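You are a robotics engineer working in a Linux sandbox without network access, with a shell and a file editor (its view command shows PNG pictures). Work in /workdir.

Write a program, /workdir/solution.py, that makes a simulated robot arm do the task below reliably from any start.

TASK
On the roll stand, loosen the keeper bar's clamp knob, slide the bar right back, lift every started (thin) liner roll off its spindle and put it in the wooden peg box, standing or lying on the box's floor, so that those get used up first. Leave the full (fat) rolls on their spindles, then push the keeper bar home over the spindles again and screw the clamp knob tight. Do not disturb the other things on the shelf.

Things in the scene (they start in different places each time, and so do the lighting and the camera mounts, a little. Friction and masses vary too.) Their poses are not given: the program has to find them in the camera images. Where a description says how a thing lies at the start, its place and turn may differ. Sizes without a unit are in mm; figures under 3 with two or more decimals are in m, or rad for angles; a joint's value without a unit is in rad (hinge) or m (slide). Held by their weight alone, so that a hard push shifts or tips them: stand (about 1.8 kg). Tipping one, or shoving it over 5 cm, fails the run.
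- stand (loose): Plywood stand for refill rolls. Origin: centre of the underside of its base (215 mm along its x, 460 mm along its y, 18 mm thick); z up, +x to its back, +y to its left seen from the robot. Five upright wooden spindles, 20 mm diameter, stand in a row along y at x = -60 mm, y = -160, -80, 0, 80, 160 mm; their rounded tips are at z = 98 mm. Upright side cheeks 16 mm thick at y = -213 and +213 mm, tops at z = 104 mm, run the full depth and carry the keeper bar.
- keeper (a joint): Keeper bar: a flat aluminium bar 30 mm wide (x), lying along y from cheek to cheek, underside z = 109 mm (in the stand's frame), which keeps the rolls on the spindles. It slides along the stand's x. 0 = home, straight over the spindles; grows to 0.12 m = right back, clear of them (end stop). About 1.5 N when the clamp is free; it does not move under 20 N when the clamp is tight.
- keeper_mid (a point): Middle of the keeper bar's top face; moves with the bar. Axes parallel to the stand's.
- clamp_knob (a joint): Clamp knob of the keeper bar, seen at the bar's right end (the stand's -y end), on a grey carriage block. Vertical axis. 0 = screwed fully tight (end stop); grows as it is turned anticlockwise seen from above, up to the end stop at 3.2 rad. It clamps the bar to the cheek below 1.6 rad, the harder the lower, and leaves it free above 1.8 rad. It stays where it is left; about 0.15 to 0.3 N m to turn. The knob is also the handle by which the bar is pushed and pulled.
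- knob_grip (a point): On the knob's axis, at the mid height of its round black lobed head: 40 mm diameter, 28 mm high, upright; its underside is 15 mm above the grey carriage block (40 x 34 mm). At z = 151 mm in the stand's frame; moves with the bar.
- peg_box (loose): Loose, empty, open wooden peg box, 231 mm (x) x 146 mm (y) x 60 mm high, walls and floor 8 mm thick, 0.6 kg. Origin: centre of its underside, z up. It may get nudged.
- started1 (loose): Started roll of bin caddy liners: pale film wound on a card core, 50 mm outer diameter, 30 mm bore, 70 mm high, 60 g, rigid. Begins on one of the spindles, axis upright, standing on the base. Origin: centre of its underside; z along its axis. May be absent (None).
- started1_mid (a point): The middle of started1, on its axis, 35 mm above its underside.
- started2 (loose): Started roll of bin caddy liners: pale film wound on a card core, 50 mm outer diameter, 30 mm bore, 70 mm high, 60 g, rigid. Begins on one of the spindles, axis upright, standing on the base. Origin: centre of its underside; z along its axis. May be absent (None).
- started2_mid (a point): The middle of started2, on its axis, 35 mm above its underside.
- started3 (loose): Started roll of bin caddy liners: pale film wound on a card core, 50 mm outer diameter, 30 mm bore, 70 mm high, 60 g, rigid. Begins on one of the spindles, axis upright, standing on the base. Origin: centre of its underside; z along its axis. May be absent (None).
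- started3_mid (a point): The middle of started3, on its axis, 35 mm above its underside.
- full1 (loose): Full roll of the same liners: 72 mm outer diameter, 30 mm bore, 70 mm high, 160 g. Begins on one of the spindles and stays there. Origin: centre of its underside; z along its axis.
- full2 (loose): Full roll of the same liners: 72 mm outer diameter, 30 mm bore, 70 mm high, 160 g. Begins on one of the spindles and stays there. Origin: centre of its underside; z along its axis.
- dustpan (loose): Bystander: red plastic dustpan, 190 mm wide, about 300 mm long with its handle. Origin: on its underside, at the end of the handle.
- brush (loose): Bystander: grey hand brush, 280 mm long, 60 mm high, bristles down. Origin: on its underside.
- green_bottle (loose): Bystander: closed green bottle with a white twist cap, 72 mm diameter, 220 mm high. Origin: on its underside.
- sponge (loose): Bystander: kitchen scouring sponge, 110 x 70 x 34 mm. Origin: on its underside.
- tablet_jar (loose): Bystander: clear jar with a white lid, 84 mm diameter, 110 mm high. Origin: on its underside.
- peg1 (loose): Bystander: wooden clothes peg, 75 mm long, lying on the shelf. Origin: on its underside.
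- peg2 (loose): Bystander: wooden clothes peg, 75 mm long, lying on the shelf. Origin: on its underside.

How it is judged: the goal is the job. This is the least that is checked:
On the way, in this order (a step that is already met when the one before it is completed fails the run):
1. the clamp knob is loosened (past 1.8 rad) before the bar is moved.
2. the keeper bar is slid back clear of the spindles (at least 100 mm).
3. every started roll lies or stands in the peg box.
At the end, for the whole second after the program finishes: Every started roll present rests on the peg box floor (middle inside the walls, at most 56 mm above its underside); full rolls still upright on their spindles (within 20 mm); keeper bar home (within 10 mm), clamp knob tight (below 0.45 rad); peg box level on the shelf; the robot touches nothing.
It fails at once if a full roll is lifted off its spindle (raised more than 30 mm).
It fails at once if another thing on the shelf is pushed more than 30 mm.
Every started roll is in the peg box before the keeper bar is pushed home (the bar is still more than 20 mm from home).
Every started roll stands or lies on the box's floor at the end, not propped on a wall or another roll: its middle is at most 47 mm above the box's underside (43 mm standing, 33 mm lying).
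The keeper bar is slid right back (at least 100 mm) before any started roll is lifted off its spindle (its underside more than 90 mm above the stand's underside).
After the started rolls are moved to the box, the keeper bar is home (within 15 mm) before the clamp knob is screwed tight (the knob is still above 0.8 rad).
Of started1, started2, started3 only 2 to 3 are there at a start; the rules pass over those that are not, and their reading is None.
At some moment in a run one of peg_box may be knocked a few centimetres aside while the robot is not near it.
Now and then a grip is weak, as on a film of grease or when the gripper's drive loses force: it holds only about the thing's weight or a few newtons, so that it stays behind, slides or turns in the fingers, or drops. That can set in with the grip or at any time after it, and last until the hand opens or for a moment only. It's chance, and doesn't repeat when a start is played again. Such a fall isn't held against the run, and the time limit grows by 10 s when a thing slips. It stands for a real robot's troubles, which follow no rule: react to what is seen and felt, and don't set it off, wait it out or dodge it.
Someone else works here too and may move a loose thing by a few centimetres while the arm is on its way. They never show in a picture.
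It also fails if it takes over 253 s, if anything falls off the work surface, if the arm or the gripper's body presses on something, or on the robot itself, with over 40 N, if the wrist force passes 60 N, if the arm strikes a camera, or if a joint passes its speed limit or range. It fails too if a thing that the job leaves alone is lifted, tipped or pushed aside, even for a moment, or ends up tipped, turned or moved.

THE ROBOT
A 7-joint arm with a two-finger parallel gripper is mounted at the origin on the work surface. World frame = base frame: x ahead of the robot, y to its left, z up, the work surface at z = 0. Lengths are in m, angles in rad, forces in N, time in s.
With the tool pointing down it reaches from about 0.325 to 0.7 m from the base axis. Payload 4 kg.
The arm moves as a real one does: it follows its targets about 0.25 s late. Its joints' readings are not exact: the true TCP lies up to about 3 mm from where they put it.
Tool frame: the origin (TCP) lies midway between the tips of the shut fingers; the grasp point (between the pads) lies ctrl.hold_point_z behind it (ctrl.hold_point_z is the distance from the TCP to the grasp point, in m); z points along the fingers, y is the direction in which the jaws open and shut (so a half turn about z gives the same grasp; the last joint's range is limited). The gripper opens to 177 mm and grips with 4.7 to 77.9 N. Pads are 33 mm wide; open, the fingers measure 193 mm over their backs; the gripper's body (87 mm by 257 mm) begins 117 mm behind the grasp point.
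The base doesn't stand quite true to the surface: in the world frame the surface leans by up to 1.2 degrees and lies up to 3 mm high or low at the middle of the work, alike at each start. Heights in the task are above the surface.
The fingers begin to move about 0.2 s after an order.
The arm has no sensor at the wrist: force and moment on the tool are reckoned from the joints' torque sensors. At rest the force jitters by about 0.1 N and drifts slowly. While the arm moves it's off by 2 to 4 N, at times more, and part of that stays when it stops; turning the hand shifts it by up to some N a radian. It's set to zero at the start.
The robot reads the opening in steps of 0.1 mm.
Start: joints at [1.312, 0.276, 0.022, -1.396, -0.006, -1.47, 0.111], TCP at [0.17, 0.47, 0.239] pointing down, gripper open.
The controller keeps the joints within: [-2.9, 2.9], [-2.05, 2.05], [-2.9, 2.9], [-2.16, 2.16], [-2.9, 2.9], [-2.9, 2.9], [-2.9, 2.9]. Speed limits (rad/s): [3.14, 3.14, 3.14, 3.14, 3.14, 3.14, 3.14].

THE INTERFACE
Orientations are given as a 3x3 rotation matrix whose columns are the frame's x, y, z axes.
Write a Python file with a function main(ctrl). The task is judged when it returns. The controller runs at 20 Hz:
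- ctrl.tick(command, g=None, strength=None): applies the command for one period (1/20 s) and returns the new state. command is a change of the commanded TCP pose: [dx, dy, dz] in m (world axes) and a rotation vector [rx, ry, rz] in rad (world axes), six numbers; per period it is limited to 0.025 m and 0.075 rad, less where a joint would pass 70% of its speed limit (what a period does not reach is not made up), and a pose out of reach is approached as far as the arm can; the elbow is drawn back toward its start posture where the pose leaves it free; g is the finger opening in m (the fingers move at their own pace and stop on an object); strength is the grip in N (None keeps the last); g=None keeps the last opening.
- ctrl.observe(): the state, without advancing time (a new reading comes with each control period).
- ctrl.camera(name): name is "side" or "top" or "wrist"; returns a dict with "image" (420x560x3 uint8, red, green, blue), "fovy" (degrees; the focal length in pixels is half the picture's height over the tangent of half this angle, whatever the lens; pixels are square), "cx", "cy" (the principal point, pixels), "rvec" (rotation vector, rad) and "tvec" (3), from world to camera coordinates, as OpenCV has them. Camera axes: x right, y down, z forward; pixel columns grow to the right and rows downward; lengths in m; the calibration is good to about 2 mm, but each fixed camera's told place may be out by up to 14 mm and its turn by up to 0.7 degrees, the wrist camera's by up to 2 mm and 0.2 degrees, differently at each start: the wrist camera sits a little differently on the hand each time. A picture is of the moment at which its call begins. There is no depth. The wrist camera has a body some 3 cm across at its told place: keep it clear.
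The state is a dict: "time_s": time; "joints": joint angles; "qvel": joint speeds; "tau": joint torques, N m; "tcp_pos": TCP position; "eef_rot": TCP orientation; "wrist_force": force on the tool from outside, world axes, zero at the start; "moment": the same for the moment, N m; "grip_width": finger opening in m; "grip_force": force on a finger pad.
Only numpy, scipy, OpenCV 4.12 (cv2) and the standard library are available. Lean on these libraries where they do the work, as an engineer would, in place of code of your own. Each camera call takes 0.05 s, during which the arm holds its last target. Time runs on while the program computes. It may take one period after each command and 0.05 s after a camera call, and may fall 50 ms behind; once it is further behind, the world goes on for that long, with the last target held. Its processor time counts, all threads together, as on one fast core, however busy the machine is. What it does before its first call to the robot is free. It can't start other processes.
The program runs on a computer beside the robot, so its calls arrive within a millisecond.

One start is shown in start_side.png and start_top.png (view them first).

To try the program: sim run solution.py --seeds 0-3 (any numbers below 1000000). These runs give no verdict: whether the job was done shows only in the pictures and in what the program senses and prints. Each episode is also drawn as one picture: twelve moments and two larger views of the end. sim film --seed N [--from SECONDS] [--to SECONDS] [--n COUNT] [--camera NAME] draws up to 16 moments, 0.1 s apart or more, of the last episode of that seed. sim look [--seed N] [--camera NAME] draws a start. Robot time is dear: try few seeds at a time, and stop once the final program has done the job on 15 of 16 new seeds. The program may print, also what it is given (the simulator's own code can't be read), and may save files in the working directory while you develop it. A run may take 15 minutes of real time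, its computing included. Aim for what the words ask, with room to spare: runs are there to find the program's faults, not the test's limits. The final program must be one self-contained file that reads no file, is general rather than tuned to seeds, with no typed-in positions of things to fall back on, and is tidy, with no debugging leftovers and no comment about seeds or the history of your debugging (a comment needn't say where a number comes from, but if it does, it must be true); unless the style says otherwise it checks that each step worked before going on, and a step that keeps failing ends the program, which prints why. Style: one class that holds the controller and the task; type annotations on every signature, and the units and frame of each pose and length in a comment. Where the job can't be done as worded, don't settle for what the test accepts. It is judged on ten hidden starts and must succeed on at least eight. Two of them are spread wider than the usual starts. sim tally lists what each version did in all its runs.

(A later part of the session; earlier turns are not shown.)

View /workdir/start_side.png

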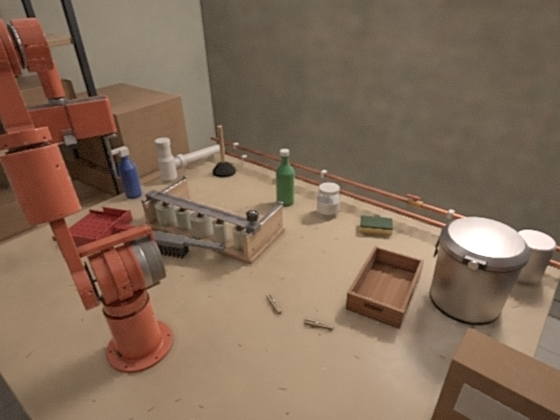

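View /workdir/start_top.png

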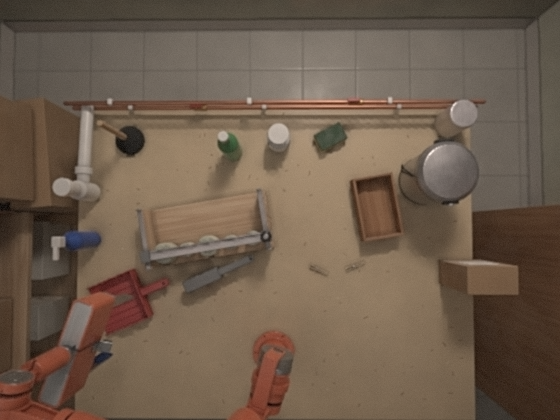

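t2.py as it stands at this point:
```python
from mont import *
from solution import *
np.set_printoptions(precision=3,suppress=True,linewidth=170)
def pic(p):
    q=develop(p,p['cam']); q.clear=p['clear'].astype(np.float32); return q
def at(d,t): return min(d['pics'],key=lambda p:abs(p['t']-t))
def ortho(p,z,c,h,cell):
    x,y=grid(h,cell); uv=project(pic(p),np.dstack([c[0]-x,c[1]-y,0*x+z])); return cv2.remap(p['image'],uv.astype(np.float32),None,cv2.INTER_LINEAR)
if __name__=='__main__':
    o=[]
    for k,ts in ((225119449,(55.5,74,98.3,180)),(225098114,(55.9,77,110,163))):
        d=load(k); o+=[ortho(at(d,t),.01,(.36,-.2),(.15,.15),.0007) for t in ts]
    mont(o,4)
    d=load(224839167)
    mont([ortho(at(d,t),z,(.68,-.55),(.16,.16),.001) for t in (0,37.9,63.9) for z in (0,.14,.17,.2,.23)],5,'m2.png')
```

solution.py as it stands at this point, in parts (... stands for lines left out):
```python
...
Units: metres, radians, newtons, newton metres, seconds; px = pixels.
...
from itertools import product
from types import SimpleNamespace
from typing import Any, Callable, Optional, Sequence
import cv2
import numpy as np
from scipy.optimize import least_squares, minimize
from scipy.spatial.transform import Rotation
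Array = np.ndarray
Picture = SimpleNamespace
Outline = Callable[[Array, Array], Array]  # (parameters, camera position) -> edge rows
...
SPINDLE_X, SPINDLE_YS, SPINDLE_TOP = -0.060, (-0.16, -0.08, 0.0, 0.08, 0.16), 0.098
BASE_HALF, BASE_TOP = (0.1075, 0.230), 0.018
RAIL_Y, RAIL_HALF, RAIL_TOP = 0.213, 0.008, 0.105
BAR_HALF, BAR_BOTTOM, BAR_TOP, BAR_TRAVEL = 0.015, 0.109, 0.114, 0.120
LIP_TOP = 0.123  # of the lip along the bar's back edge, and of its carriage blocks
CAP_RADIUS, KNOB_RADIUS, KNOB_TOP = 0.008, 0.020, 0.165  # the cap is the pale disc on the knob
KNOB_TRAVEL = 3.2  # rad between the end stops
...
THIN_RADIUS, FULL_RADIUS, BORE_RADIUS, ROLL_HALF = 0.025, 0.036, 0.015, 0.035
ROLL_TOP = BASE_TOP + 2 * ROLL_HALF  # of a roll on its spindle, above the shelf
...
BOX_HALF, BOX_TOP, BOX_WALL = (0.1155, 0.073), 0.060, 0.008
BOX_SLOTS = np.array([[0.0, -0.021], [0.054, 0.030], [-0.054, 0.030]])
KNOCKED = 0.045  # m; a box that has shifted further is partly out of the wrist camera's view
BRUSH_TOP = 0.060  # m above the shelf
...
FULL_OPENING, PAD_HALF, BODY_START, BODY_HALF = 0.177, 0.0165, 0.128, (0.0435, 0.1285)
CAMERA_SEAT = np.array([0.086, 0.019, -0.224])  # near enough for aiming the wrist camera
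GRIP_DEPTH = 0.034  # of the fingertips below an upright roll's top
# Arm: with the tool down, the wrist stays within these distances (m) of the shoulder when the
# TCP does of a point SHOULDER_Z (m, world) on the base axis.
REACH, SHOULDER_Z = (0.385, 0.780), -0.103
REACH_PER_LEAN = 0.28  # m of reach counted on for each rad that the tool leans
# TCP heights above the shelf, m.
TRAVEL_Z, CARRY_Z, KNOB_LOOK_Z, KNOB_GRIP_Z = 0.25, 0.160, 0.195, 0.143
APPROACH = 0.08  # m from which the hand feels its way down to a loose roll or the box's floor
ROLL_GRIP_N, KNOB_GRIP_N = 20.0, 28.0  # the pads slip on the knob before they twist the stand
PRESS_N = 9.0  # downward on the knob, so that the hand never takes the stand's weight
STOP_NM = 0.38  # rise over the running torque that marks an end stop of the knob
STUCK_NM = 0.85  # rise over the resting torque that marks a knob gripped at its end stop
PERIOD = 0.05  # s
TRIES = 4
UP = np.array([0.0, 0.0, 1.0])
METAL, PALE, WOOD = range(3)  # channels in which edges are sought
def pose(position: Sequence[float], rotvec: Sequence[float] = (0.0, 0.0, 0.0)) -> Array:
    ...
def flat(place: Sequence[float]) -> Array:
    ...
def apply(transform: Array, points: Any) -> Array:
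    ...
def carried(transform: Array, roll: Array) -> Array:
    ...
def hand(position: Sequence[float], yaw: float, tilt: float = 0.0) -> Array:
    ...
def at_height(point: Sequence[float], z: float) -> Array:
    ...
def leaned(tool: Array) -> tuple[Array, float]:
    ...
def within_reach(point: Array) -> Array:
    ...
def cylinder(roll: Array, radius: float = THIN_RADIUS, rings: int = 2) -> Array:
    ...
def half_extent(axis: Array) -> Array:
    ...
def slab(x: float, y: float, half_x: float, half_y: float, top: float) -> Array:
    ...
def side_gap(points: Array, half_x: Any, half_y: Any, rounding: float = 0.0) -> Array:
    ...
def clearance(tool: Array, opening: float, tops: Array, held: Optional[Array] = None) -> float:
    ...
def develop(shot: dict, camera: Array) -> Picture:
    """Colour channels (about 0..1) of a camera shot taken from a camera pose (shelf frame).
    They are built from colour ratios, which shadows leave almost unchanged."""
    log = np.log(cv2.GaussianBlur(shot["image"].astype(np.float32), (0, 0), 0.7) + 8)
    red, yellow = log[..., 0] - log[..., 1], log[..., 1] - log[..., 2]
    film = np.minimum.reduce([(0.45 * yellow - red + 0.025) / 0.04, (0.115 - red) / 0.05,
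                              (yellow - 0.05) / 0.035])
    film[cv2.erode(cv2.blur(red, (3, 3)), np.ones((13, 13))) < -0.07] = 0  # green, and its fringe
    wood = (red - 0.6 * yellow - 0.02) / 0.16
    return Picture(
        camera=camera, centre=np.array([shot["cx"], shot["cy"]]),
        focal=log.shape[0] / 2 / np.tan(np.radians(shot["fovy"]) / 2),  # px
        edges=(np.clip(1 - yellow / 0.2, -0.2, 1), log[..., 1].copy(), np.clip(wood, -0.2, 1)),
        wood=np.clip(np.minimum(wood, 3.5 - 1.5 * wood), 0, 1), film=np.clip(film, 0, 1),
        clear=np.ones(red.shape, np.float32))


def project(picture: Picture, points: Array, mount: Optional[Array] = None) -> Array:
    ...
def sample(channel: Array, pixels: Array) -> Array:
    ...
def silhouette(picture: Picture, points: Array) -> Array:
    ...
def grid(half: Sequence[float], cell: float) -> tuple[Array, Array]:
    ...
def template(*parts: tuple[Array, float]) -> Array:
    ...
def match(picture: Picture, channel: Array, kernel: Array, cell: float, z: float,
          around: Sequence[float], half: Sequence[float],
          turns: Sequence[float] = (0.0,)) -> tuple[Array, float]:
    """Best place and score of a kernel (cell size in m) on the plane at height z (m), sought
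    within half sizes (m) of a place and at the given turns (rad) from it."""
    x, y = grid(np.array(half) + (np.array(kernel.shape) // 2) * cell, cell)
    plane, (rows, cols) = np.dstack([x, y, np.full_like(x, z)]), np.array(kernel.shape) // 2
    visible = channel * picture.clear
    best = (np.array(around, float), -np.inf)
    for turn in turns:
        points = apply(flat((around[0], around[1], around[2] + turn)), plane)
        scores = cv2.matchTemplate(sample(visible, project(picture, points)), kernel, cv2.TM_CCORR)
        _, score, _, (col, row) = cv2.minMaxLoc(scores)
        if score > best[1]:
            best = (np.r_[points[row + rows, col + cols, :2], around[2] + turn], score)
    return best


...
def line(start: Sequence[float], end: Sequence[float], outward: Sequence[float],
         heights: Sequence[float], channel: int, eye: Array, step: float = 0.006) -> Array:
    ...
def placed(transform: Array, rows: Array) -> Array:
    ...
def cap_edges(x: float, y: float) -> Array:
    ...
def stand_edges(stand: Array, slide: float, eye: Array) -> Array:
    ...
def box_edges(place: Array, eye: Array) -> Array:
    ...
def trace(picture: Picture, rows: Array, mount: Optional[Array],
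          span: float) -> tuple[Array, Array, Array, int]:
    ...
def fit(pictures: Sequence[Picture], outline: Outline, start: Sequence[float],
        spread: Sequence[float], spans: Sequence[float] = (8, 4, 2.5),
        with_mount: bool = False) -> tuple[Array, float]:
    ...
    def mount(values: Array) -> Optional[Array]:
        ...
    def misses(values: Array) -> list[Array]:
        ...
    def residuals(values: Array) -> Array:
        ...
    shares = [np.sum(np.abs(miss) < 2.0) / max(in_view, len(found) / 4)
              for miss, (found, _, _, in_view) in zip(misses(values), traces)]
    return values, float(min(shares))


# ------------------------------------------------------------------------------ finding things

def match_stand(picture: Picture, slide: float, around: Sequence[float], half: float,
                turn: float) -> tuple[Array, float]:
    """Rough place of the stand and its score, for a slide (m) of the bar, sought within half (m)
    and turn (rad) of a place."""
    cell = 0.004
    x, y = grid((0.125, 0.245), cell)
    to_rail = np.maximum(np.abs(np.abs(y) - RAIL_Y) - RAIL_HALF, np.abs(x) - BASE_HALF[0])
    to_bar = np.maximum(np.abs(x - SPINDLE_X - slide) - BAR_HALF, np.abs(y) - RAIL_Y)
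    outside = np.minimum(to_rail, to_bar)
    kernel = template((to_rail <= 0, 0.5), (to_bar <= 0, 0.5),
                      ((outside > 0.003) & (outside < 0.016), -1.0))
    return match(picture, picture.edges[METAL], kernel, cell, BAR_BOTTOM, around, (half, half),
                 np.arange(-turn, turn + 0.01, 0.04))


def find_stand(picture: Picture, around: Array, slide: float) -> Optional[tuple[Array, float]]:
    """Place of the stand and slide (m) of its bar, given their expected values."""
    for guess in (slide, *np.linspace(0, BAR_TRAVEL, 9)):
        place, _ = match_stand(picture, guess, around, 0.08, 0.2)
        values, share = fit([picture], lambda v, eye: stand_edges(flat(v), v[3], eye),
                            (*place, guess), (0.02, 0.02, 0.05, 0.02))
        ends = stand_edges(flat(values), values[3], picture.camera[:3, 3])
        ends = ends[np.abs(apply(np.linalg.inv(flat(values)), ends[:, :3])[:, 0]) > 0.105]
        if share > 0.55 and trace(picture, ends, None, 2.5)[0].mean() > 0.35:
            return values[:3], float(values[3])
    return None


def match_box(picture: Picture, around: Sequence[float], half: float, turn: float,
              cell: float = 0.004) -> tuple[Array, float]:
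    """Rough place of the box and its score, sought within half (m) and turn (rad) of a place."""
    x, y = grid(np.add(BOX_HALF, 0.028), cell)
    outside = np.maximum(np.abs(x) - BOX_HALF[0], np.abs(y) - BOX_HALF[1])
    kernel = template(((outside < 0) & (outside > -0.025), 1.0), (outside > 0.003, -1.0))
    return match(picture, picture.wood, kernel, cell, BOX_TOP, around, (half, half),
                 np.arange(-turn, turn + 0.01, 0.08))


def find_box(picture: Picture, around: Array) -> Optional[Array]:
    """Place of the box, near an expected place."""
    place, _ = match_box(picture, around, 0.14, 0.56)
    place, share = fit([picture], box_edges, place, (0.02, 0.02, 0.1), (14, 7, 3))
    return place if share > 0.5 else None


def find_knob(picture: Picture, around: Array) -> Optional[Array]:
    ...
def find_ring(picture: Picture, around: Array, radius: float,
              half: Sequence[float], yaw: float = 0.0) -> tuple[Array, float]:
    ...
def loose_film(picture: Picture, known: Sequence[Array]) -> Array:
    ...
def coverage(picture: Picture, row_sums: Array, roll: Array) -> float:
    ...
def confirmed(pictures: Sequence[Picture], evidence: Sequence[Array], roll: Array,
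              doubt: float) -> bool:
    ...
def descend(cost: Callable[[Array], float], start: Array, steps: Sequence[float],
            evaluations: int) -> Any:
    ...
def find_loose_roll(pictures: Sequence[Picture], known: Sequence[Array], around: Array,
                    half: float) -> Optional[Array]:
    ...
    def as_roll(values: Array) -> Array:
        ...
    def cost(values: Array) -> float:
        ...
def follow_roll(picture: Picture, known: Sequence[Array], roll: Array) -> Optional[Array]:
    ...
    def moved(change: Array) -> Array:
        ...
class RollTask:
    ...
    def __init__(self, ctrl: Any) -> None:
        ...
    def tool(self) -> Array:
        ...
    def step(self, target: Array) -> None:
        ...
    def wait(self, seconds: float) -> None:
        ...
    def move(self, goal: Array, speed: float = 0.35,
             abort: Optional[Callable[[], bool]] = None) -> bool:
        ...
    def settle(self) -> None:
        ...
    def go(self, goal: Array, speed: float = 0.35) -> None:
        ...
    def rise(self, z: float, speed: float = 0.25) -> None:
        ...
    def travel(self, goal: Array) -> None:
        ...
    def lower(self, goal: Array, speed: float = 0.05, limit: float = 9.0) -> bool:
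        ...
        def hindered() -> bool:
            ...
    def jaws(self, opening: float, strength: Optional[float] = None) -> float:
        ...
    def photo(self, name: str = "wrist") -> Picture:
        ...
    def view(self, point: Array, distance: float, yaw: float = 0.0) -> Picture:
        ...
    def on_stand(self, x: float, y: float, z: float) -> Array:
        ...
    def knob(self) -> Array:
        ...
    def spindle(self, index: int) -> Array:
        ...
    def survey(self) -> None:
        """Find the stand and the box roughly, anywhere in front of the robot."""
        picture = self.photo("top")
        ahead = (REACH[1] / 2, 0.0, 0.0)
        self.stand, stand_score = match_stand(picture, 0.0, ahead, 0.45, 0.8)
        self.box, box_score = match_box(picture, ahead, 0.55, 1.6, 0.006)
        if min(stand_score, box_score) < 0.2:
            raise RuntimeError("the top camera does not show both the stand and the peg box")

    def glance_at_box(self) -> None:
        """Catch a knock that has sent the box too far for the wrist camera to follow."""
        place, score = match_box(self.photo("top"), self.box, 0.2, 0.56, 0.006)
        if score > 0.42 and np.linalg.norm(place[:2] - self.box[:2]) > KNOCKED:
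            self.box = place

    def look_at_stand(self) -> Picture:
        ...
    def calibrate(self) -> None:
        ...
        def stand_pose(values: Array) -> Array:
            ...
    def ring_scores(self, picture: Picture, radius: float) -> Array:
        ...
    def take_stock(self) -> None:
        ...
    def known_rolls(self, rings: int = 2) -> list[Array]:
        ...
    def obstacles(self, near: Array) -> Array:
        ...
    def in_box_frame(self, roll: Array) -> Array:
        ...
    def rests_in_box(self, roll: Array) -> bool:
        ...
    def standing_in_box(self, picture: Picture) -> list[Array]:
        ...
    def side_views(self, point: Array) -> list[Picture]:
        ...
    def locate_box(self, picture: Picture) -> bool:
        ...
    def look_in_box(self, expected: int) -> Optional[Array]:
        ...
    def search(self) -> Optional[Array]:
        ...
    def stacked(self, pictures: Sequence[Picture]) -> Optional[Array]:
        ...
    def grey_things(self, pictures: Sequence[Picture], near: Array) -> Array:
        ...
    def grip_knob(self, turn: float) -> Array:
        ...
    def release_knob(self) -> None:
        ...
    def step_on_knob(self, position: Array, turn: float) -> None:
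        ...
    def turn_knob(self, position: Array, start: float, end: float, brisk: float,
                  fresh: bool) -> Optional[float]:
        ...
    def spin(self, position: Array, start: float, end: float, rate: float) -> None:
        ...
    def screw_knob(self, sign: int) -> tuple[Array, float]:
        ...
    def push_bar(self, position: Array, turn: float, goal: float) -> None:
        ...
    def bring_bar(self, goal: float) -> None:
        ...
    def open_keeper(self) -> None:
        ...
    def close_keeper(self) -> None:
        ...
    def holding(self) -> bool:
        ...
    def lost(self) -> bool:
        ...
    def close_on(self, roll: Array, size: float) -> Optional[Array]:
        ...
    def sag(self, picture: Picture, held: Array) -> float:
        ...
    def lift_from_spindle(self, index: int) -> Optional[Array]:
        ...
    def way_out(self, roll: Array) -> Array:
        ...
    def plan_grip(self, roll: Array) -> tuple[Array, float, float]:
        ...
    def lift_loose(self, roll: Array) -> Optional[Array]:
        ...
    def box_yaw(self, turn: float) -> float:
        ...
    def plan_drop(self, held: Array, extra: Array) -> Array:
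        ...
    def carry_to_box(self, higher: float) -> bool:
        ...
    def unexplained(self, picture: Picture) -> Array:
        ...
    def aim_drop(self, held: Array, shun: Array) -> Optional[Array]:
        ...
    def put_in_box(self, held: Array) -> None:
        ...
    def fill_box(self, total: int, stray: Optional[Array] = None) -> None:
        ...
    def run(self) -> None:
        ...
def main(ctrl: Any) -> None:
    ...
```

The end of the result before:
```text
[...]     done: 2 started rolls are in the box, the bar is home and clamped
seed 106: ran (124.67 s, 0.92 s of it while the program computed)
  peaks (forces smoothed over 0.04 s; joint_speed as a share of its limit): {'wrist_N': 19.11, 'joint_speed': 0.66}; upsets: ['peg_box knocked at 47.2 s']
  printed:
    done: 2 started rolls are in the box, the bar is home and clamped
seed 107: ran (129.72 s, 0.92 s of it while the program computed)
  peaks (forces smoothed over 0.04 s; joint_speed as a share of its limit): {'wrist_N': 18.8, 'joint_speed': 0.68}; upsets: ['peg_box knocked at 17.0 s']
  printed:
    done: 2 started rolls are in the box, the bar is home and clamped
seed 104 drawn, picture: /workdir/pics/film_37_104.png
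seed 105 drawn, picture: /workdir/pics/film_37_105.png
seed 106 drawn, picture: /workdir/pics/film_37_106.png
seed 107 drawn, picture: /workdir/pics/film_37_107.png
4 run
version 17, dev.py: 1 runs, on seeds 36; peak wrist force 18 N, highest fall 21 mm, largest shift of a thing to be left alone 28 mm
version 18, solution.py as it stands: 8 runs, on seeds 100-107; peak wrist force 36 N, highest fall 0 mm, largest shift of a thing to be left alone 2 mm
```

```bash
cd /workdir; sim film --seed 100 --from 41 --to 54.2 --n 16 --camera wrist
```

View /workdir/pics/film_33_100.png

View /workdir/pics/part_6_100.png

```text
picture: /workdir/pics/part_6_100.png
```

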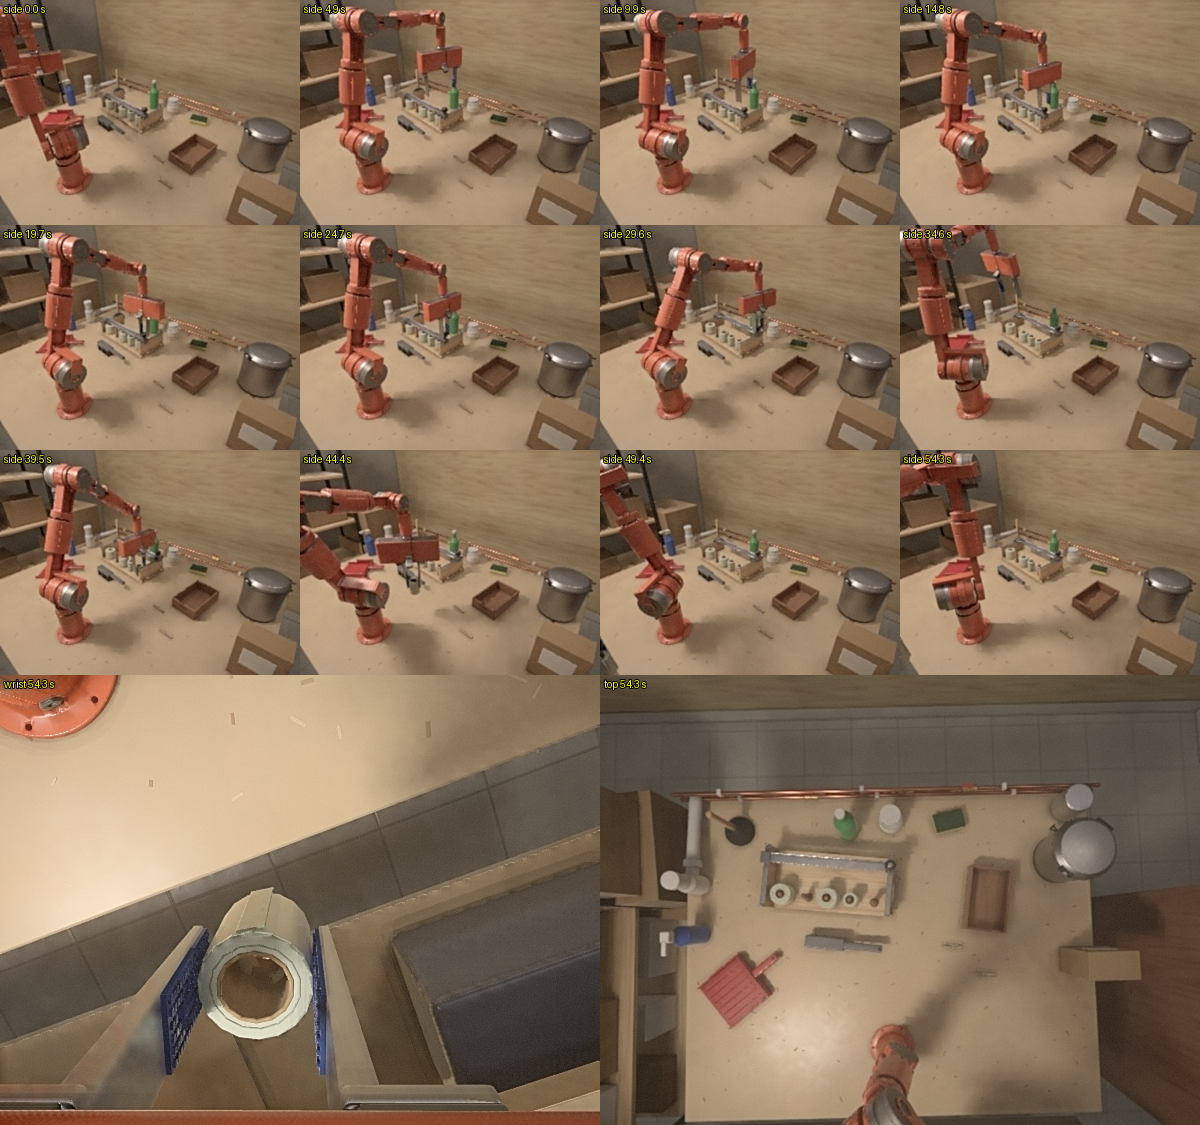

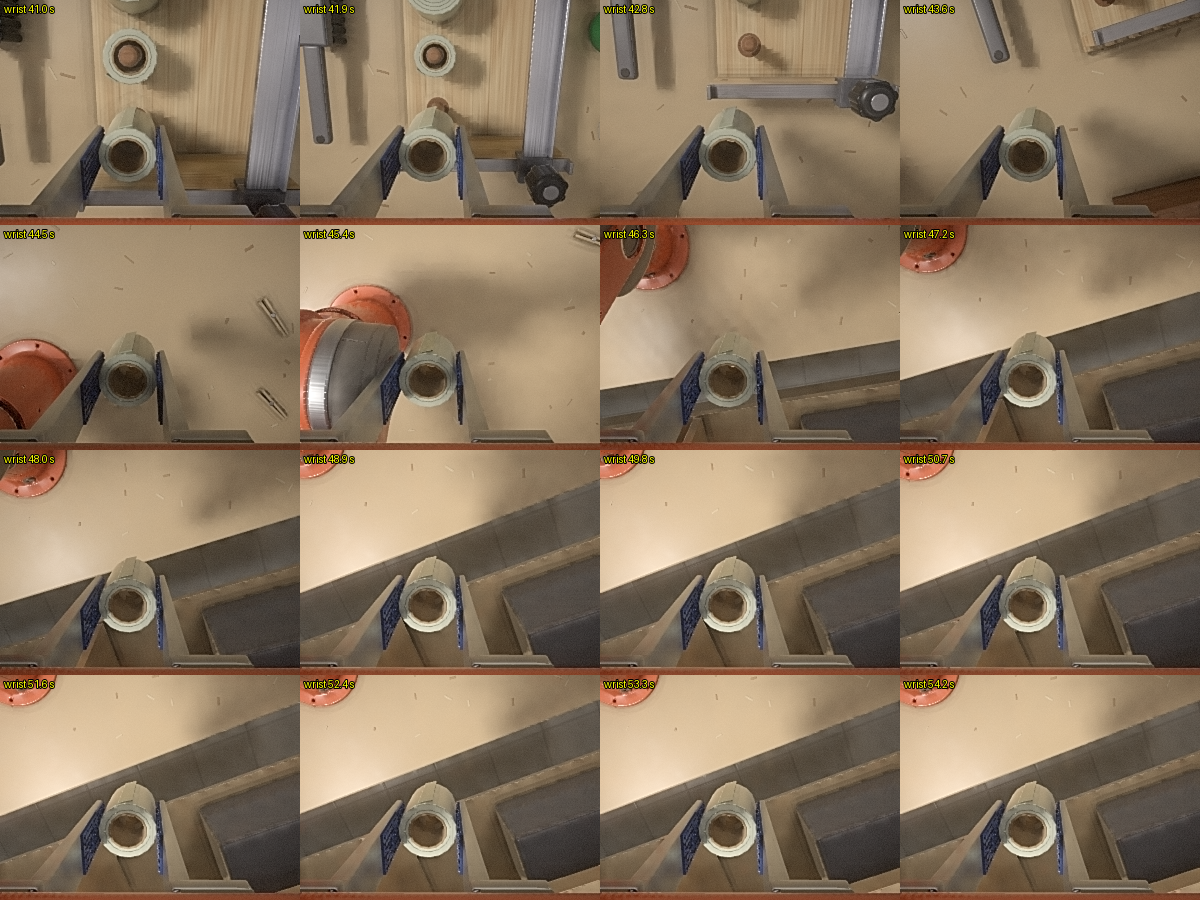

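```bash
cd /workdir; mkdir -p tops; for s in 100 $(seq 200 268); do f=$(sim look --seed $s --camera top | awk '{print $2}'); mv $f tops/$s.png; done; cat > t8.py <<'E'
from t2 import *
import glob
ref=load(224839167)['pics'][0]
rows=[]
for f in sorted(glob.glob('tops/*.png'))+['start_top.png']:
    im=cv2.imread(f)[...,::-1].copy(); q=develop(dict(ref,image=im),ref['cam'])
    L=np.log(cv2.GaussianBlur(im.astype(np.float32),(0,0),.7)+8); a=L[...,0]-L[...,1]; b=L[...,1]-L[...,2]
    B,bs=match_box(q,(.52,-.3,0),.2,.8,.006); S,ss=match_stand(q,0,(.39,0,0),.45,.8)
    m=silhouette(q,apply(flat(B),slab(0,0,.1,.06,.06)))>0; w=(a-.6*b-.02)/.16
    q2=Picture(**vars(q)); q2.clear=1-cv2.dilate(m.astype(np.float32),np.ones((15,15))); F,fs=match_box(q2,(.39,0,0),.55,1.6,.006)
    q2.clear=1-cv2.dilate(silhouette(q,apply(flat(S),slab(0,0,.11,.23,.1))).astype(np.float32),np.ones((9,9))); G,gs=match_stand(q2,0,(.39,0,0),.45,.8)
    mf=silhouette(q,apply(flat(F),slab(0,0,.1,.06,.06)))>0
    print(f[5:8],B,'%.2f'%bs,np.percentile(w[m],(10,50,90)).round(2),'false',F[:2],'%.2f'%fs,np.percentile(w[mf],(10,50,90)).round(2),'| stand',S,'%.2f %.2f'%(ss,gs))
E
python3 t8.py
```

```text
100 [ 0.501 -0.345 -0.16 ] 0.44 [0.58 0.63 0.67] false [-0.049  0.005] 0.45 [0.5  1.25 1.97] | stand [ 0.605  0.212 -0.12 ] 0.46 0.14
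200 [ 0.575 -0.274  0.24 ] 0.61 [0.71 0.77 0.88] false [0.123 0.645] 0.43 [0.01 0.96 1.84] | stand [ 0.515  0.223 -0.04 ] 0.48 0.19
201 [ 0.431 -0.322 -0.16 ] 0.71 [0.93 1.04 1.39] false [0.863 0.451] 0.31 [0.04 0.08 1.18] | stand [0.493 0.228 0.04 ] 0.47 0.21
202 [ 0.455 -0.211 -0.16 ] 0.67 [0.89 0.95 1.03] false [0.229 0.544] 0.41 [0.79 1.15 1.84] | stand [0.495 0.141 0.08 ] 0.53 0.19
203 [ 0.561 -0.291  0.08 ] 0.68 [0.79 0.85 0.95] false [0.102 0.658] 0.35 [-0.02  0.92  2.06] | stand [ 0.542  0.194 -0.04 ] 0.55 0.18
204 [ 0.532 -0.252 -0.   ] 0.68 [0.97 1.02 1.1 ] false [0.112 0.697] 0.34 [0.11 1.09 2.08] | stand [ 0.632  0.146 -0.04 ] 0.53 0.22
205 [ 0.644 -0.325  0.24 ] 0.68 [0.82 0.87 1.07] false [0.097 0.641] 0.38 [-0.01  1.    1.99] | stand [ 0.536  0.042 -0.04 ] 0.50 0.19
206 [ 0.563 -0.37  -0.08 ] 0.53 [0.61 0.7  0.74] false [-0.036 -0.024] 0.44 [0.53 1.78 2.29] | stand [0.546 0.212 0.   ] 0.41 0.15
207 [ 0.535 -0.352  0.16 ] 0.66 [0.72 0.79 0.97] false [0.112 0.684] 0.39 [-0.04  1.12  1.91] | stand [0.549 0.065 0.08 ] 0.51 0.19
208 [ 0.553 -0.385  0.24 ] 0.71 [0.77 0.84 1.04] false [0.168 0.693] 0.36 [-0.07  0.75  1.98] | stand [0.606 0.272 0.   ] 0.51 0.18
209 [ 0.544 -0.228 -0.   ] 0.61 [0.75 0.84 0.88] false [0.123 0.645] 0.41 [-0.02  0.82  1.92] | stand [ 0.65   0.214 -0.12 ] 0.44 0.14
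210 [ 0.413 -0.283 -0.16 ] 0.60 [0.73 0.78 0.87] false [0.081 0.671] 0.40 [0.02 1.12 1.92] | stand [0.628 0.24  0.08 ] 0.52 0.17
211 [ 0.469 -0.343  0.24 ] 0.72 [1.16 1.21 1.34] false [0.184 0.654] 0.34 [0.06 1.31 2.02] | stand [0.548 0.062 0.04 ] 0.50 0.19
212 [ 0.54 -0.35 -0.08] 0.52 [0.64 0.72 0.79] false [0.121 0.639] 0.40 [-0.02  0.97  1.94] | stand [0.509 0.119 0.12 ] 0.47 0.18
213 [ 0.49  -0.372 -0.   ] 0.66 [0.8  0.87 0.93] false [0.115 0.69 ] 0.42 [0.06 1.07 1.74] | stand [ 0.512  0.155 -0.04 ] 0.51 0.21
214 [ 0.542 -0.321  0.16 ] 0.45 [0.5  0.6  0.66] false [0.162 0.631] 0.36 [0.1  1.31 2.13] | stand [0.545 0.115 0.12 ] 0.43 0.20
215 [ 0.55  -0.374  0.16 ] 0.51 [0.6  0.65 0.71] false [0.148 0.662] 0.44 [-0.05  0.95  1.81] | stand [0.598 0.049 0.12 ] 0.40 0.22
216 [ 0.607 -0.399 -0.32 ] 0.67 [0.9  0.95 1.02] false [0.169 0.63 ] 0.39 [-0.02  0.91  1.82] | stand [0.594 0.092 0.04 ] 0.50 0.19
217 [ 0.604 -0.229 -0.16 ] 0.42 [0.51 0.59 0.68] false [0.878 0.46 ] 0.31 [0.03 0.09 1.02] | stand [0.513 0.162 0.08 ] 0.48 0.18
218 [ 0.561 -0.287  0.16 ] 0.66 [0.92 0.99 1.12] false [0.163 0.65 ] 0.41 [0.09 1.13 1.98] | stand [0.585 0.076 0.08 ] 0.48 0.17
219 [ 0.51  -0.269 -0.08 ] 0.58 [0.64 0.75 0.81] false [-0.048 -0.024] 0.42 [0.65 1.95 2.32] | stand [0.461 0.133 0.2  ] 0.45 0.17
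220 [ 0.526 -0.312 -0.   ] 0.48 [0.54 0.62 0.66] false [ 0.015 -0.024] 0.36 [0.67 1.96 2.33] | stand [0.54  0.178 0.16 ] 0.38 0.15
221 [ 0.443 -0.197  0.16 ] 0.50 [0.62 0.69 0.73] false [0.27  0.541] 0.40 [1.03 1.53 2.09] | stand [0.562 0.202 0.08 ] 0.46 0.13
222 [ 0.569 -0.372  0.32 ] 0.55 [0.73 0.79 0.86] false [-0.056 -0.006] 0.42 [0.75 1.95 2.23] | stand [0.615 0.089 0.16 ] 0.41 0.16
223 [ 0.49  -0.398 -0.24 ] 0.72 [1.01 1.07 1.17] false [0.15  0.648] 0.38 [-0.05  0.87  2.1 ] | stand [ 0.641  0.174 -0.04 ] 0.44 0.20
224 [ 0.448 -0.3    0.08 ] 0.57 [0.68 0.78 0.83] false [0.14  0.672] 0.42 [0.06 1.14 1.86] | stand [ 0.611  0.066 -0.12 ] 0.43 0.14
225 [ 0.608 -0.357 -0.16 ] 0.64 [0.74 0.79 0.91] false [0.153 0.687] 0.42 [0.02 1.08 1.96] | stand [ 0.516  0.066 -0.08 ] 0.55 0.18
226 [ 0.49  -0.296  0.08 ] 0.67 [0.79 0.92 1.  ] false [0.142 0.626] 0.38 [0.07 1.29 2.07] | stand [0.661 0.202 0.16 ] 0.43 0.17
227 [ 0.638 -0.364 -0.32 ] 0.53 [0.6  0.69 0.74] false [0.108 0.675] 0.39 [0.05 1.17 1.94] | stand [0.538 0.052 0.   ] 0.46 0.16
228 [ 0.517 -0.434  0.16 ] 0.44 [0.52 0.59 0.67] false [0.161 0.645] 0.30 [0.04 1.29 2.24] | stand [ 0.669  0.081 -0.04 ] 0.48 0.17
229 [ 0.538 -0.264 -0.   ] 0.66 [0.81 0.86 0.94] false [-0.052 -0.031] 0.52 [0.62 1.43 2.04] | stand [0.642 0.184 0.   ] 0.47 0.14
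230 [ 0.6   -0.326 -0.32 ] 0.69 [0.81 0.91 1.2 ] false [0.158 0.652] 0.32 [0.06 1.52 2.29] | stand [0.534 0.095 0.2  ] 0.50 0.15
231 [ 0.48  -0.345 -0.08 ] 0.67 [0.86 0.95 1.01] false [0.106 0.65 ] 0.37 [0.03 1.09 1.99] | stand [0.558 0.084 0.   ] 0.42 0.17
232 [ 0.466 -0.368 -0.08 ] 0.62 [0.65 0.73 0.86] false [ 0.018 -0.018] 0.31 [0.7  2.17 2.53] | stand [ 0.616  0.155 -0.04 ] 0.48 0.18
233 [ 0.631 -0.339  0.08 ] 0.67 [0.84 0.91 0.99] false [0.023 0.036] 0.39 [0.08 1.26 2.19] | stand [0.522 0.22  0.   ] 0.51 0.18
234 [ 0.466 -0.21  -0.   ] 0.75 [0.94 1.02 1.14] false [0.171 0.654] 0.36 [-0.03  0.83  1.78] | stand [ 0.661  0.227 -0.08 ] 0.54 0.18
235 [ 0.473 -0.41   0.24 ] 0.61 [0.81 0.88 0.93] false [0.138 0.652] 0.39 [0.07 1.06 1.85] | stand [ 0.593  0.048 -0.12 ] 0.41 0.18
236 [ 0.643 -0.355 -0.24 ] 0.61 [0.77 0.82 0.91] false [0.172 0.672] 0.44 [0.08 1.13 1.92] | stand [0.509 0.119 0.12 ] 0.57 0.22
237 [ 0.612 -0.378 -0.24 ] 0.62 [0.72 0.81 1.02] false [0.177 0.637] 0.30 [0.1  1.48 2.24] | stand [0.569 0.071 0.08 ] 0.56 0.19
238 [ 0.527 -0.304  0.24 ] 0.56 [0.7  0.75 0.81] false [0.159 0.671] 0.45 [0.02 1.08 1.96] | stand [0.656 0.163 0.04 ] 0.53 0.19
239 [ 0.56  -0.327 -0.08 ] 0.64 [0.68 0.75 0.86] false [ 0.016 -0.012] 0.33 [0.61 2.12 2.49] | stand [0.506 0.132 0.   ] 0.53 0.19
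240 [ 0.59  -0.354 -0.16 ] 0.58 [0.71 0.78 0.86] false [0.127 0.672] 0.38 [-0.12  0.59  1.57] | stand [0.638 0.18  0.   ] 0.51 0.17
241 [ 0.531 -0.235 -0.16 ] 0.66 [0.95 1.01 1.08] false [0.135 0.675] 0.33 [0.05 1.18 2.04] | stand [0.508 0.161 0.04 ] 0.52 0.19
242 [ 0.588 -0.403  0.08 ] 0.72 [0.96 1.02 1.12] false [0.174 0.647] 0.37 [0.04 1.15 2.01] | stand [ 0.551  0.234 -0.12 ] 0.48 0.19
243 [ 0.635 -0.266  0.24 ] 0.65 [0.75 0.8  0.94] false [0.176 0.664] 0.34 [0.03 1.38 2.17] | stand [0.505 0.252 0.12 ] 0.48 0.18
244 [ 0.518 -0.411 -0.24 ] 0.69 [0.91 0.98 1.12] false [0.131 0.648] 0.37 [-0.03  0.75  1.98] | stand [0.525 0.215 0.08 ] 0.56 0.15
245 [ 0.447 -0.404  0.24 ] 0.59 [0.74 0.85 0.91] false [0.146 0.67 ] 0.37 [0.03 1.06 1.96] | stand [ 0.574  0.037 -0.08 ] 0.45 0.14
246 [ 0.516 -0.349 -0.32 ] 0.68 [0.87 0.93 1.01] false [-0.043  0.005] 0.40 [0.69 1.28 2.39] | stand [0.505 0.069 0.08 ] 0.54 0.19
247 [ 0.55  -0.398  0.24 ] 0.61 [0.74 0.79 0.89] false [-0.055  0.006] 0.40 [0.72 1.68 2.42] | stand [0.577 0.071 0.08 ] 0.45 0.17
248 [ 0.431 -0.397 -0.32 ] 0.50 [0.67 0.73 0.78] false [0.232 0.499] 0.41 [0.81 1.32 2.05] | stand [0.642 0.216 0.12 ] 0.45 0.13
249 [ 0.412 -0.286 -0.24 ] 0.64 [0.8  0.87 0.94] false [-0.03 -0.  ] 0.32 [0.68 2.03 2.45] | stand [ 0.601  0.116 -0.12 ] 0.44 0.15
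250 [ 0.551 -0.237  0.08 ] 0.59 [0.73 0.78 0.88] false [0.018 0.03 ] 0.40 [0.65 1.7  2.16] | stand [ 0.533  0.181 -0.08 ] 0.51 0.16
251 [ 0.502 -0.374  0.08 ] 0.61 [0.78 0.84 0.99] false [-0.044 -0.007] 0.28 [0.89 2.52 2.77] | stand [ 0.538  0.194 -0.04 ] 0.47 0.19
252 [ 0.535 -0.341 -0.24 ] 0.75 [0.94 1.01 1.12] false [0.148 0.662] 0.35 [-0.02  1.01  1.96] | stand [0.544 0.242 0.04 ] 0.46 0.19
253 [ 0.486 -0.239  0.16 ] 0.52 [0.65 0.72 0.78] false [-0.06   0.012] 0.35 [0.76 2.19 2.45] | stand [0.55  0.205 0.08 ] 0.39 0.17
254 [ 0.461 -0.438  0.24 ] 0.64 [0.88 0.95 1.  ] false [0.161 0.626] 0.44 [0.11 1.2  1.97] | stand [ 0.593  0.132 -0.08 ] 0.49 0.16
255 [ 0.496 -0.45  -0.32 ] 0.71 [0.86 0.93 1.04] false [ 0.022 -0.013] 0.36 [0.64 1.71 2.5 ] | stand [0.666 0.099 0.04 ] 0.52 0.16
256 [ 0.602 -0.392 -0.16 ] 0.63 [0.6  0.72 0.94] false [0.169 0.647] 0.32 [0.07 1.25 2.23] | stand [0.592 0.248 0.04 ] 0.49 0.17
257 [ 0.514 -0.336 -0.   ] 0.68 [1.05 1.12 1.2 ] false [0.133 0.654] 0.38 [0.11 1.18 2.08] | stand [0.494 0.183 0.16 ] 0.46 0.19
258 [ 0.466 -0.368 -0.08 ] 0.69 [0.91 0.97 1.04] false [0.146 0.656] 0.43 [-0.03  1.12  2.01] | stand [ 0.532  0.172 -0.12 ] 0.49 0.20
259 [ 0.522 -0.319 -0.24 ] 0.71 [0.81 0.89 1.05] false [0.072 0.681] 0.40 [0.01 1.14 1.98] | stand [0.457 0.21  0.12 ] 0.54 0.20
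260 [ 0.453 -0.414  0.16 ] 0.65 [0.83 0.89 0.97] false [ 0.012 -0.006] 0.39 [0.67 1.4  2.43] | stand [ 0.525  0.077 -0.08 ] 0.48 0.21
261 [ 0.393 -0.312  0.24 ] 0.56 [0.6  0.76 0.82] false [-0.048  0.017] 0.44 [0.46 1.66 2.29] | stand [ 0.554  0.222 -0.12 ] 0.44 0.15
262 [ 0.635 -0.34   0.24 ] 0.60 [0.74 0.78 0.84] false [-0.03  -0.018] 0.46 [0.67 1.75 2.11] | stand [0.62  0.096 0.12 ] 0.48 0.14
263 [ 0.581 -0.278 -0.24 ] 0.60 [0.74 0.8  0.89] false [ 0.874 -0.532] 0.29 [-0.04  0.13  1.22] | stand [0.486 0.204 0.08 ] 0.52 0.22
264 [ 0.553 -0.36   0.24 ] 0.60 [0.72 0.77 0.9 ] false [0.092 0.667] 0.40 [0.07 1.37 2.1 ] | stand [ 0.5    0.047 -0.12 ] 0.50 0.18
265 [ 0.44  -0.282  0.08 ] 0.65 [1.04 1.12 1.23] false [0.861 0.52 ] 0.29 [0.13 0.2  1.08] | stand [0.626 0.115 0.08 ] 0.44 0.16
266 [ 0.642 -0.314  0.08 ] 0.49 [0.63 0.7  0.77] false [0.135 0.622] 0.36 [0.13 1.1  1.97] | stand [0.558 0.176 0.   ] 0.40 0.15
267 [ 0.42 -0.45 -0.32] 0.68 [0.81 0.87 0.99] false [0.179 0.656] 0.43 [0.02 1.08 1.91] | stand [ 0.654  0.103 -0.16 ] 0.54 0.17
268 [ 0.556 -0.253 -0.24 ] 0.59 [0.68 0.75 0.86] false [0.15  0.648] 0.45 [0.03 1.08 2.  ] | stand [0.526 0.2   0.08 ] 0.51 0.20
_to [ 0.563 -0.378  0.16 ] 0.58 [0.7  0.77 0.88] false [-0.033  0.014] 0.29 [0.51 2.36 2.67] | stand [0.494 0.236 0.16 ] 0.47 0.19
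```

```bash
cd /workdir; python3 - <<'E'
s=open('solution.py').read()
def rep(a,b):
    global s
    assert s.count(a)==1,a
    s=s.replace(a,b)
rep("    return Picture(\n","""    box = np.clip((wood - 0.15) / 0.3, 0, 1)
    box[cv2.dilate(cv2.blur(wood, (5, 5)), np.ones((9, 9))) > 1.7] = 0  # red: arm and dustpan
    return Picture(
""")
rep("""        wood=np.clip(np.minimum(wood, 3.5 - 1.5 * wood), 0, 1), film=np.clip(film, 0, 1),
        clear=""","        box=box, film=np.clip(film, 0, 1), clear=")
rep("picture.wood, kernel","picture.box, kernel")
rep('''def match_stand(picture: Picture, slide: float, around: Sequence[float], half: float,
                turn: float)''','''def match_stand(picture: Picture, slide: float, around: Sequence[float], half: Sequence[float],
                turn: float)''')
rep('''sought within half (m)
    and turn (rad) of a place."""''','''sought within half
    sizes (m) and a turn (rad) of a place."""''')
rep("BAR_BOTTOM, around, (half, half),","BAR_BOTTOM, around, half,")
rep("around, 0.08, 0.2)","around, (0.08, 0.08), 0.2)")
rep("around: Sequence[float], half: float, turn: float,\n              cell","around: Sequence[float], half: Sequence[float], turn: float,\n              cell")
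rep("Rough place of the box and its score, sought within half (m) and turn (rad) of a place.","Rough place of the box and its score, within half sizes (m) and a turn (rad) of a place.")
rep("BOX_TOP, around, (half, half),","BOX_TOP, around, half,")
rep("around, 0.14, 0.56)","around, (0.14, 0.14), 0.56)")
rep('self.box, 0.2, 0.56, 0.006)','self.box, (0.2, 0.2), 0.56, 0.006)')
rep('''        ahead = (REACH[1] / 2, 0.0, 0.0)
        self.stand, stand_score = match_stand(picture, 0.0, ahead, 0.45, 0.8)
        self.box, box_score = match_box(picture, ahead, 0.55, 1.6, 0.006)
        if min(stand_score, box_score) < 0.2:''','''        self.stand, stand_score = match_stand(picture, 0.0, WORK_MIDDLE, WORK_HALF, 0.8)
        self.box, box_score = match_box(picture, WORK_MIDDLE, WORK_HALF, 1.6, 0.006)
        if stand_score < 0.25 or box_score < 0.45:''')
rep("if score > 0.42 and","if score > 0.55 and")
rep("# TCP heights above","WORK_MIDDLE, WORK_HALF = (0.5, 0.0, 0.0), (0.3, 0.65)  # place and half sizes (m) of the area searched\n# TCP heights above".replace("place and half sizes (m) of the area searched","area in reach: place, half sizes (m)"))
open('solution.py','w').write(s)
E
cat > t8.py <<'E'
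from t2 import *
import glob
ref=load(224839167)['pics'][0]; R=[]
for f in sorted(glob.glob('tops/*.png'))+['start_top.png']:
    im=cv2.imread(f)[...,::-1].copy(); q=develop(dict(ref,image=im),ref['cam'])
    B,bs=match_box(q,WORK_MIDDLE,WORK_HALF,1.6,.006); S,ss=match_stand(q,0,WORK_MIDDLE,WORK_HALF,.8)
    m=silhouette(q,apply(flat(B),slab(0,0,.1,.06,.06)))>0
    q2=Picture(**vars(q)); q2.clear=1-cv2.dilate(m.astype(np.float32),np.ones((15,15))); F,fs=match_box(q2,WORK_MIDDLE,WORK_HALF,1.6,.006)
    R.append([*B,bs,fs,*S,ss])
    if bs<.72 or fs>.36: print(f,B,bs,F,fs)
print(np.percentile(R,(0,10,50,90,100),axis=0))
sc=[]
for f in sorted(glob.glob('d/r22[56]*.pkl')):
    try: d=load(f[3:-4])
    except Exception: continue
    P=d['pics']
    for p,n in zip(P[1:],P[2:]):
        if p['fovy']>60: sc.append(('top',round(match_box(pic(p),p['box'],(.2,.2),.56,.006)[1],2)))
        elif np.linalg.norm(p['tool'][:2,3]-p['box'][:2])<.13 and p['tool'][2,3]>.17:
            q=pic(p); pl,s=match_box(q,p['box'],(.14,.14),.56); v,sh=fit([q],box_edges,pl,(.02,.02,.1),(14,7,3)); sc.append(('w',s,sh,np.linalg.norm(v[:2]-n['box'][:2]),f,p['t']))
print([s[1] for s in sc if s[0]=='top']); W=[s for s in sc if s[0]=='w']; print(np.percentile([s[1:4] for s in W],(0,5,50,95,100),axis=0)); print([s for s in W if s[2]<.6 or s[3]>.01])
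E
python3 t8.py; awk 'length>100' solution.py
```

```text
tops/202.png [ 0.454 -0.211 -0.16 ] 0.8662391901016235 [0.245 0.573 0.64 ] 0.4677499234676361
tops/248.png [ 0.432 -0.395 -0.32 ] 0.832709789276123 [0.236 0.544 0.96 ] 0.3976122736930847
[[ 0.391 -0.454 -0.32   0.724  0.307  0.455  0.034 -0.16   0.376]
 [ 0.446 -0.409 -0.24   0.786  0.318  0.501  0.063 -0.12   0.422]
 [ 0.531 -0.343  0.     0.858  0.331  0.552  0.16   0.04   0.482]
 [ 0.612 -0.237  0.24   0.894  0.344  0.643  0.228  0.16   0.539]
 [ 0.643 -0.197  0.32   0.912  0.468  0.671  0.272  0.2    0.567]]
[0.86, 0.86, 0.83, 0.85, 0.86, 0.87, 0.84]
[[0.619 0.784 0.   ]
 [0.659 0.818 0.   ]
 [0.92  0.935 0.   ]
 [0.986 0.984 0.   ]
 [0.998 1.    0.033]]
[('w', 0.7224392890930176, 0.9655172413793104, np.float64(0.03268844559818491), 'd/r225148052.pkl', 49.5667)]
```

```bash
cd /workdir; sed -i 's/box_score < 0.45/box_score < 0.55/' solution.py; sim run solution.py --seeds 100 & sim run solution.py --seeds 300-303 > o2.txt; wait; cat o2.txt; sim run solution.py --seeds 304-307; sim tally | tail -1
```

```text
seed 100: ran (120.72 s, 0.52 s of it while the program computed)
  peaks (forces smoothed over 0.04 s; joint_speed as a share of its limit): {'wrist_N': 17.23, 'joint_speed': 0.62}; upsets: ['peg_box knocked at 17.4 s']
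  printed:
    done: 2 started rolls are in the box, the bar is home and clamped
seed 100 drawn, picture: /workdir/pics/film_39_100.png
1 run
seed 300: ran (145.11 s, 1.21 s of it while the program computed)
  peaks (forces smoothed over 0.04 s; joint_speed as a share of its limit): {'wrist_N': 20.59, 'joint_speed': 0.64}; upsets: ['peg_box was moved 15 mm at 43.4 s']
  printed:
    done: 3 started rolls are in the box, the bar is home and clamped
seed 301: ran (134.64 s, 0.79 s of it while the program computed)
  peaks (forces smoothed over 0.04 s; joint_speed as a share of its limit): {'wrist_N': 19.51, 'joint_speed': 0.65}; upsets: ['peg_box was moved 23 mm at 45.6 s']
  printed:
    the knob's end stop was not felt; gripping again
    done: 2 started rolls are in the box, the bar is home and clamped
seed 302: ran (151.92 s, 1.07 s of it while the program computed)
  peaks (forces smoothed over 0.04 s; joint_speed as a share of its limit): {'wrist_N': 17.13, 'joint_speed': 0.69}; upsets: ['peg_box was moved 35 mm at 47.3 s']
  printed:
    done: 3 started rolls are in the box, the bar is home and clamped
seed 303: ran (126.12 s, 0.92 s of it while the program computed)
  peaks (forces smoothed over 0.04 s; joint_speed as a share of its limit): {'wrist_N': 17.28, 'joint_speed': 0.65}; upsets: ['peg_box knocked at 55.4 s']
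  printed:
    done: 2 started rolls are in the box, the bar is home and clamped
seed 300 drawn, picture: /workdir/pics/film_42_300.png
seed 301 drawn, picture: /workdir/pics/film_42_301.png
seed 302 drawn, picture: /workdir/pics/film_42_302.png
seed 303 drawn, picture: /workdir/pics/film_42_303.png
4 run
seed 304: ran (123.14 s, 0.44 s of it while the program computed)
  peaks (forces smoothed over 0.04 s; joint_speed as a share of its limit): {'wrist_N': 18.02, 'joint_speed': 0.66}
  printed:
    done: 2 started rolls are in the box, the bar is home and clamped
seed 305: ran (119.68 s, 0.83 s of it while the program computed)
  peaks (forces smoothed over 0.04 s; joint_speed as a share of its limit): {'wrist_N': 18.8, 'joint_speed': 0.63}; upsets: ['peg_box was moved 32 mm at 6.1 s', 'peg_box knocked at 14.2 s']
  printed:
    done: 2 started rolls are in the box, the bar is home and clamped
seed 306: ran (148.77 s, 1.18 s of it while the program computed)
  peaks (forces smoothed over 0.04 s; joint_speed as a share of its limit): {'wrist_N': 17.83, 'joint_speed': 0.63}; upsets: ['peg_box was moved 31 mm at 5.7 s']
  printed:
    done: 3 started rolls are in the box, the bar is home and clamped
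seed 307: ran (121.07 s, 0.82 s of it while the program computed)
  peaks (forces smoothed over 0.04 s; joint_speed as a share of its limit): {'wrist_N': 18.42, 'joint_speed': 0.68}
  printed:
    done: 2 started rolls are in the box, the bar is home and clamped
seed 304 drawn, picture: /workdir/pics/film_46_304.png
seed 305 drawn, picture: /workdir/pics/film_46_305.png
seed 306 drawn, picture: /workdir/pics/film_46_306.png
seed 307 drawn, picture: /workdir/pics/film_46_307.png
4 run
version 19, solution.py as it stands: 9 runs, on seeds 100,300-307; peak wrist force 21 N, highest fall 0 mm, largest shift of a thing to be left alone 46 mm
```

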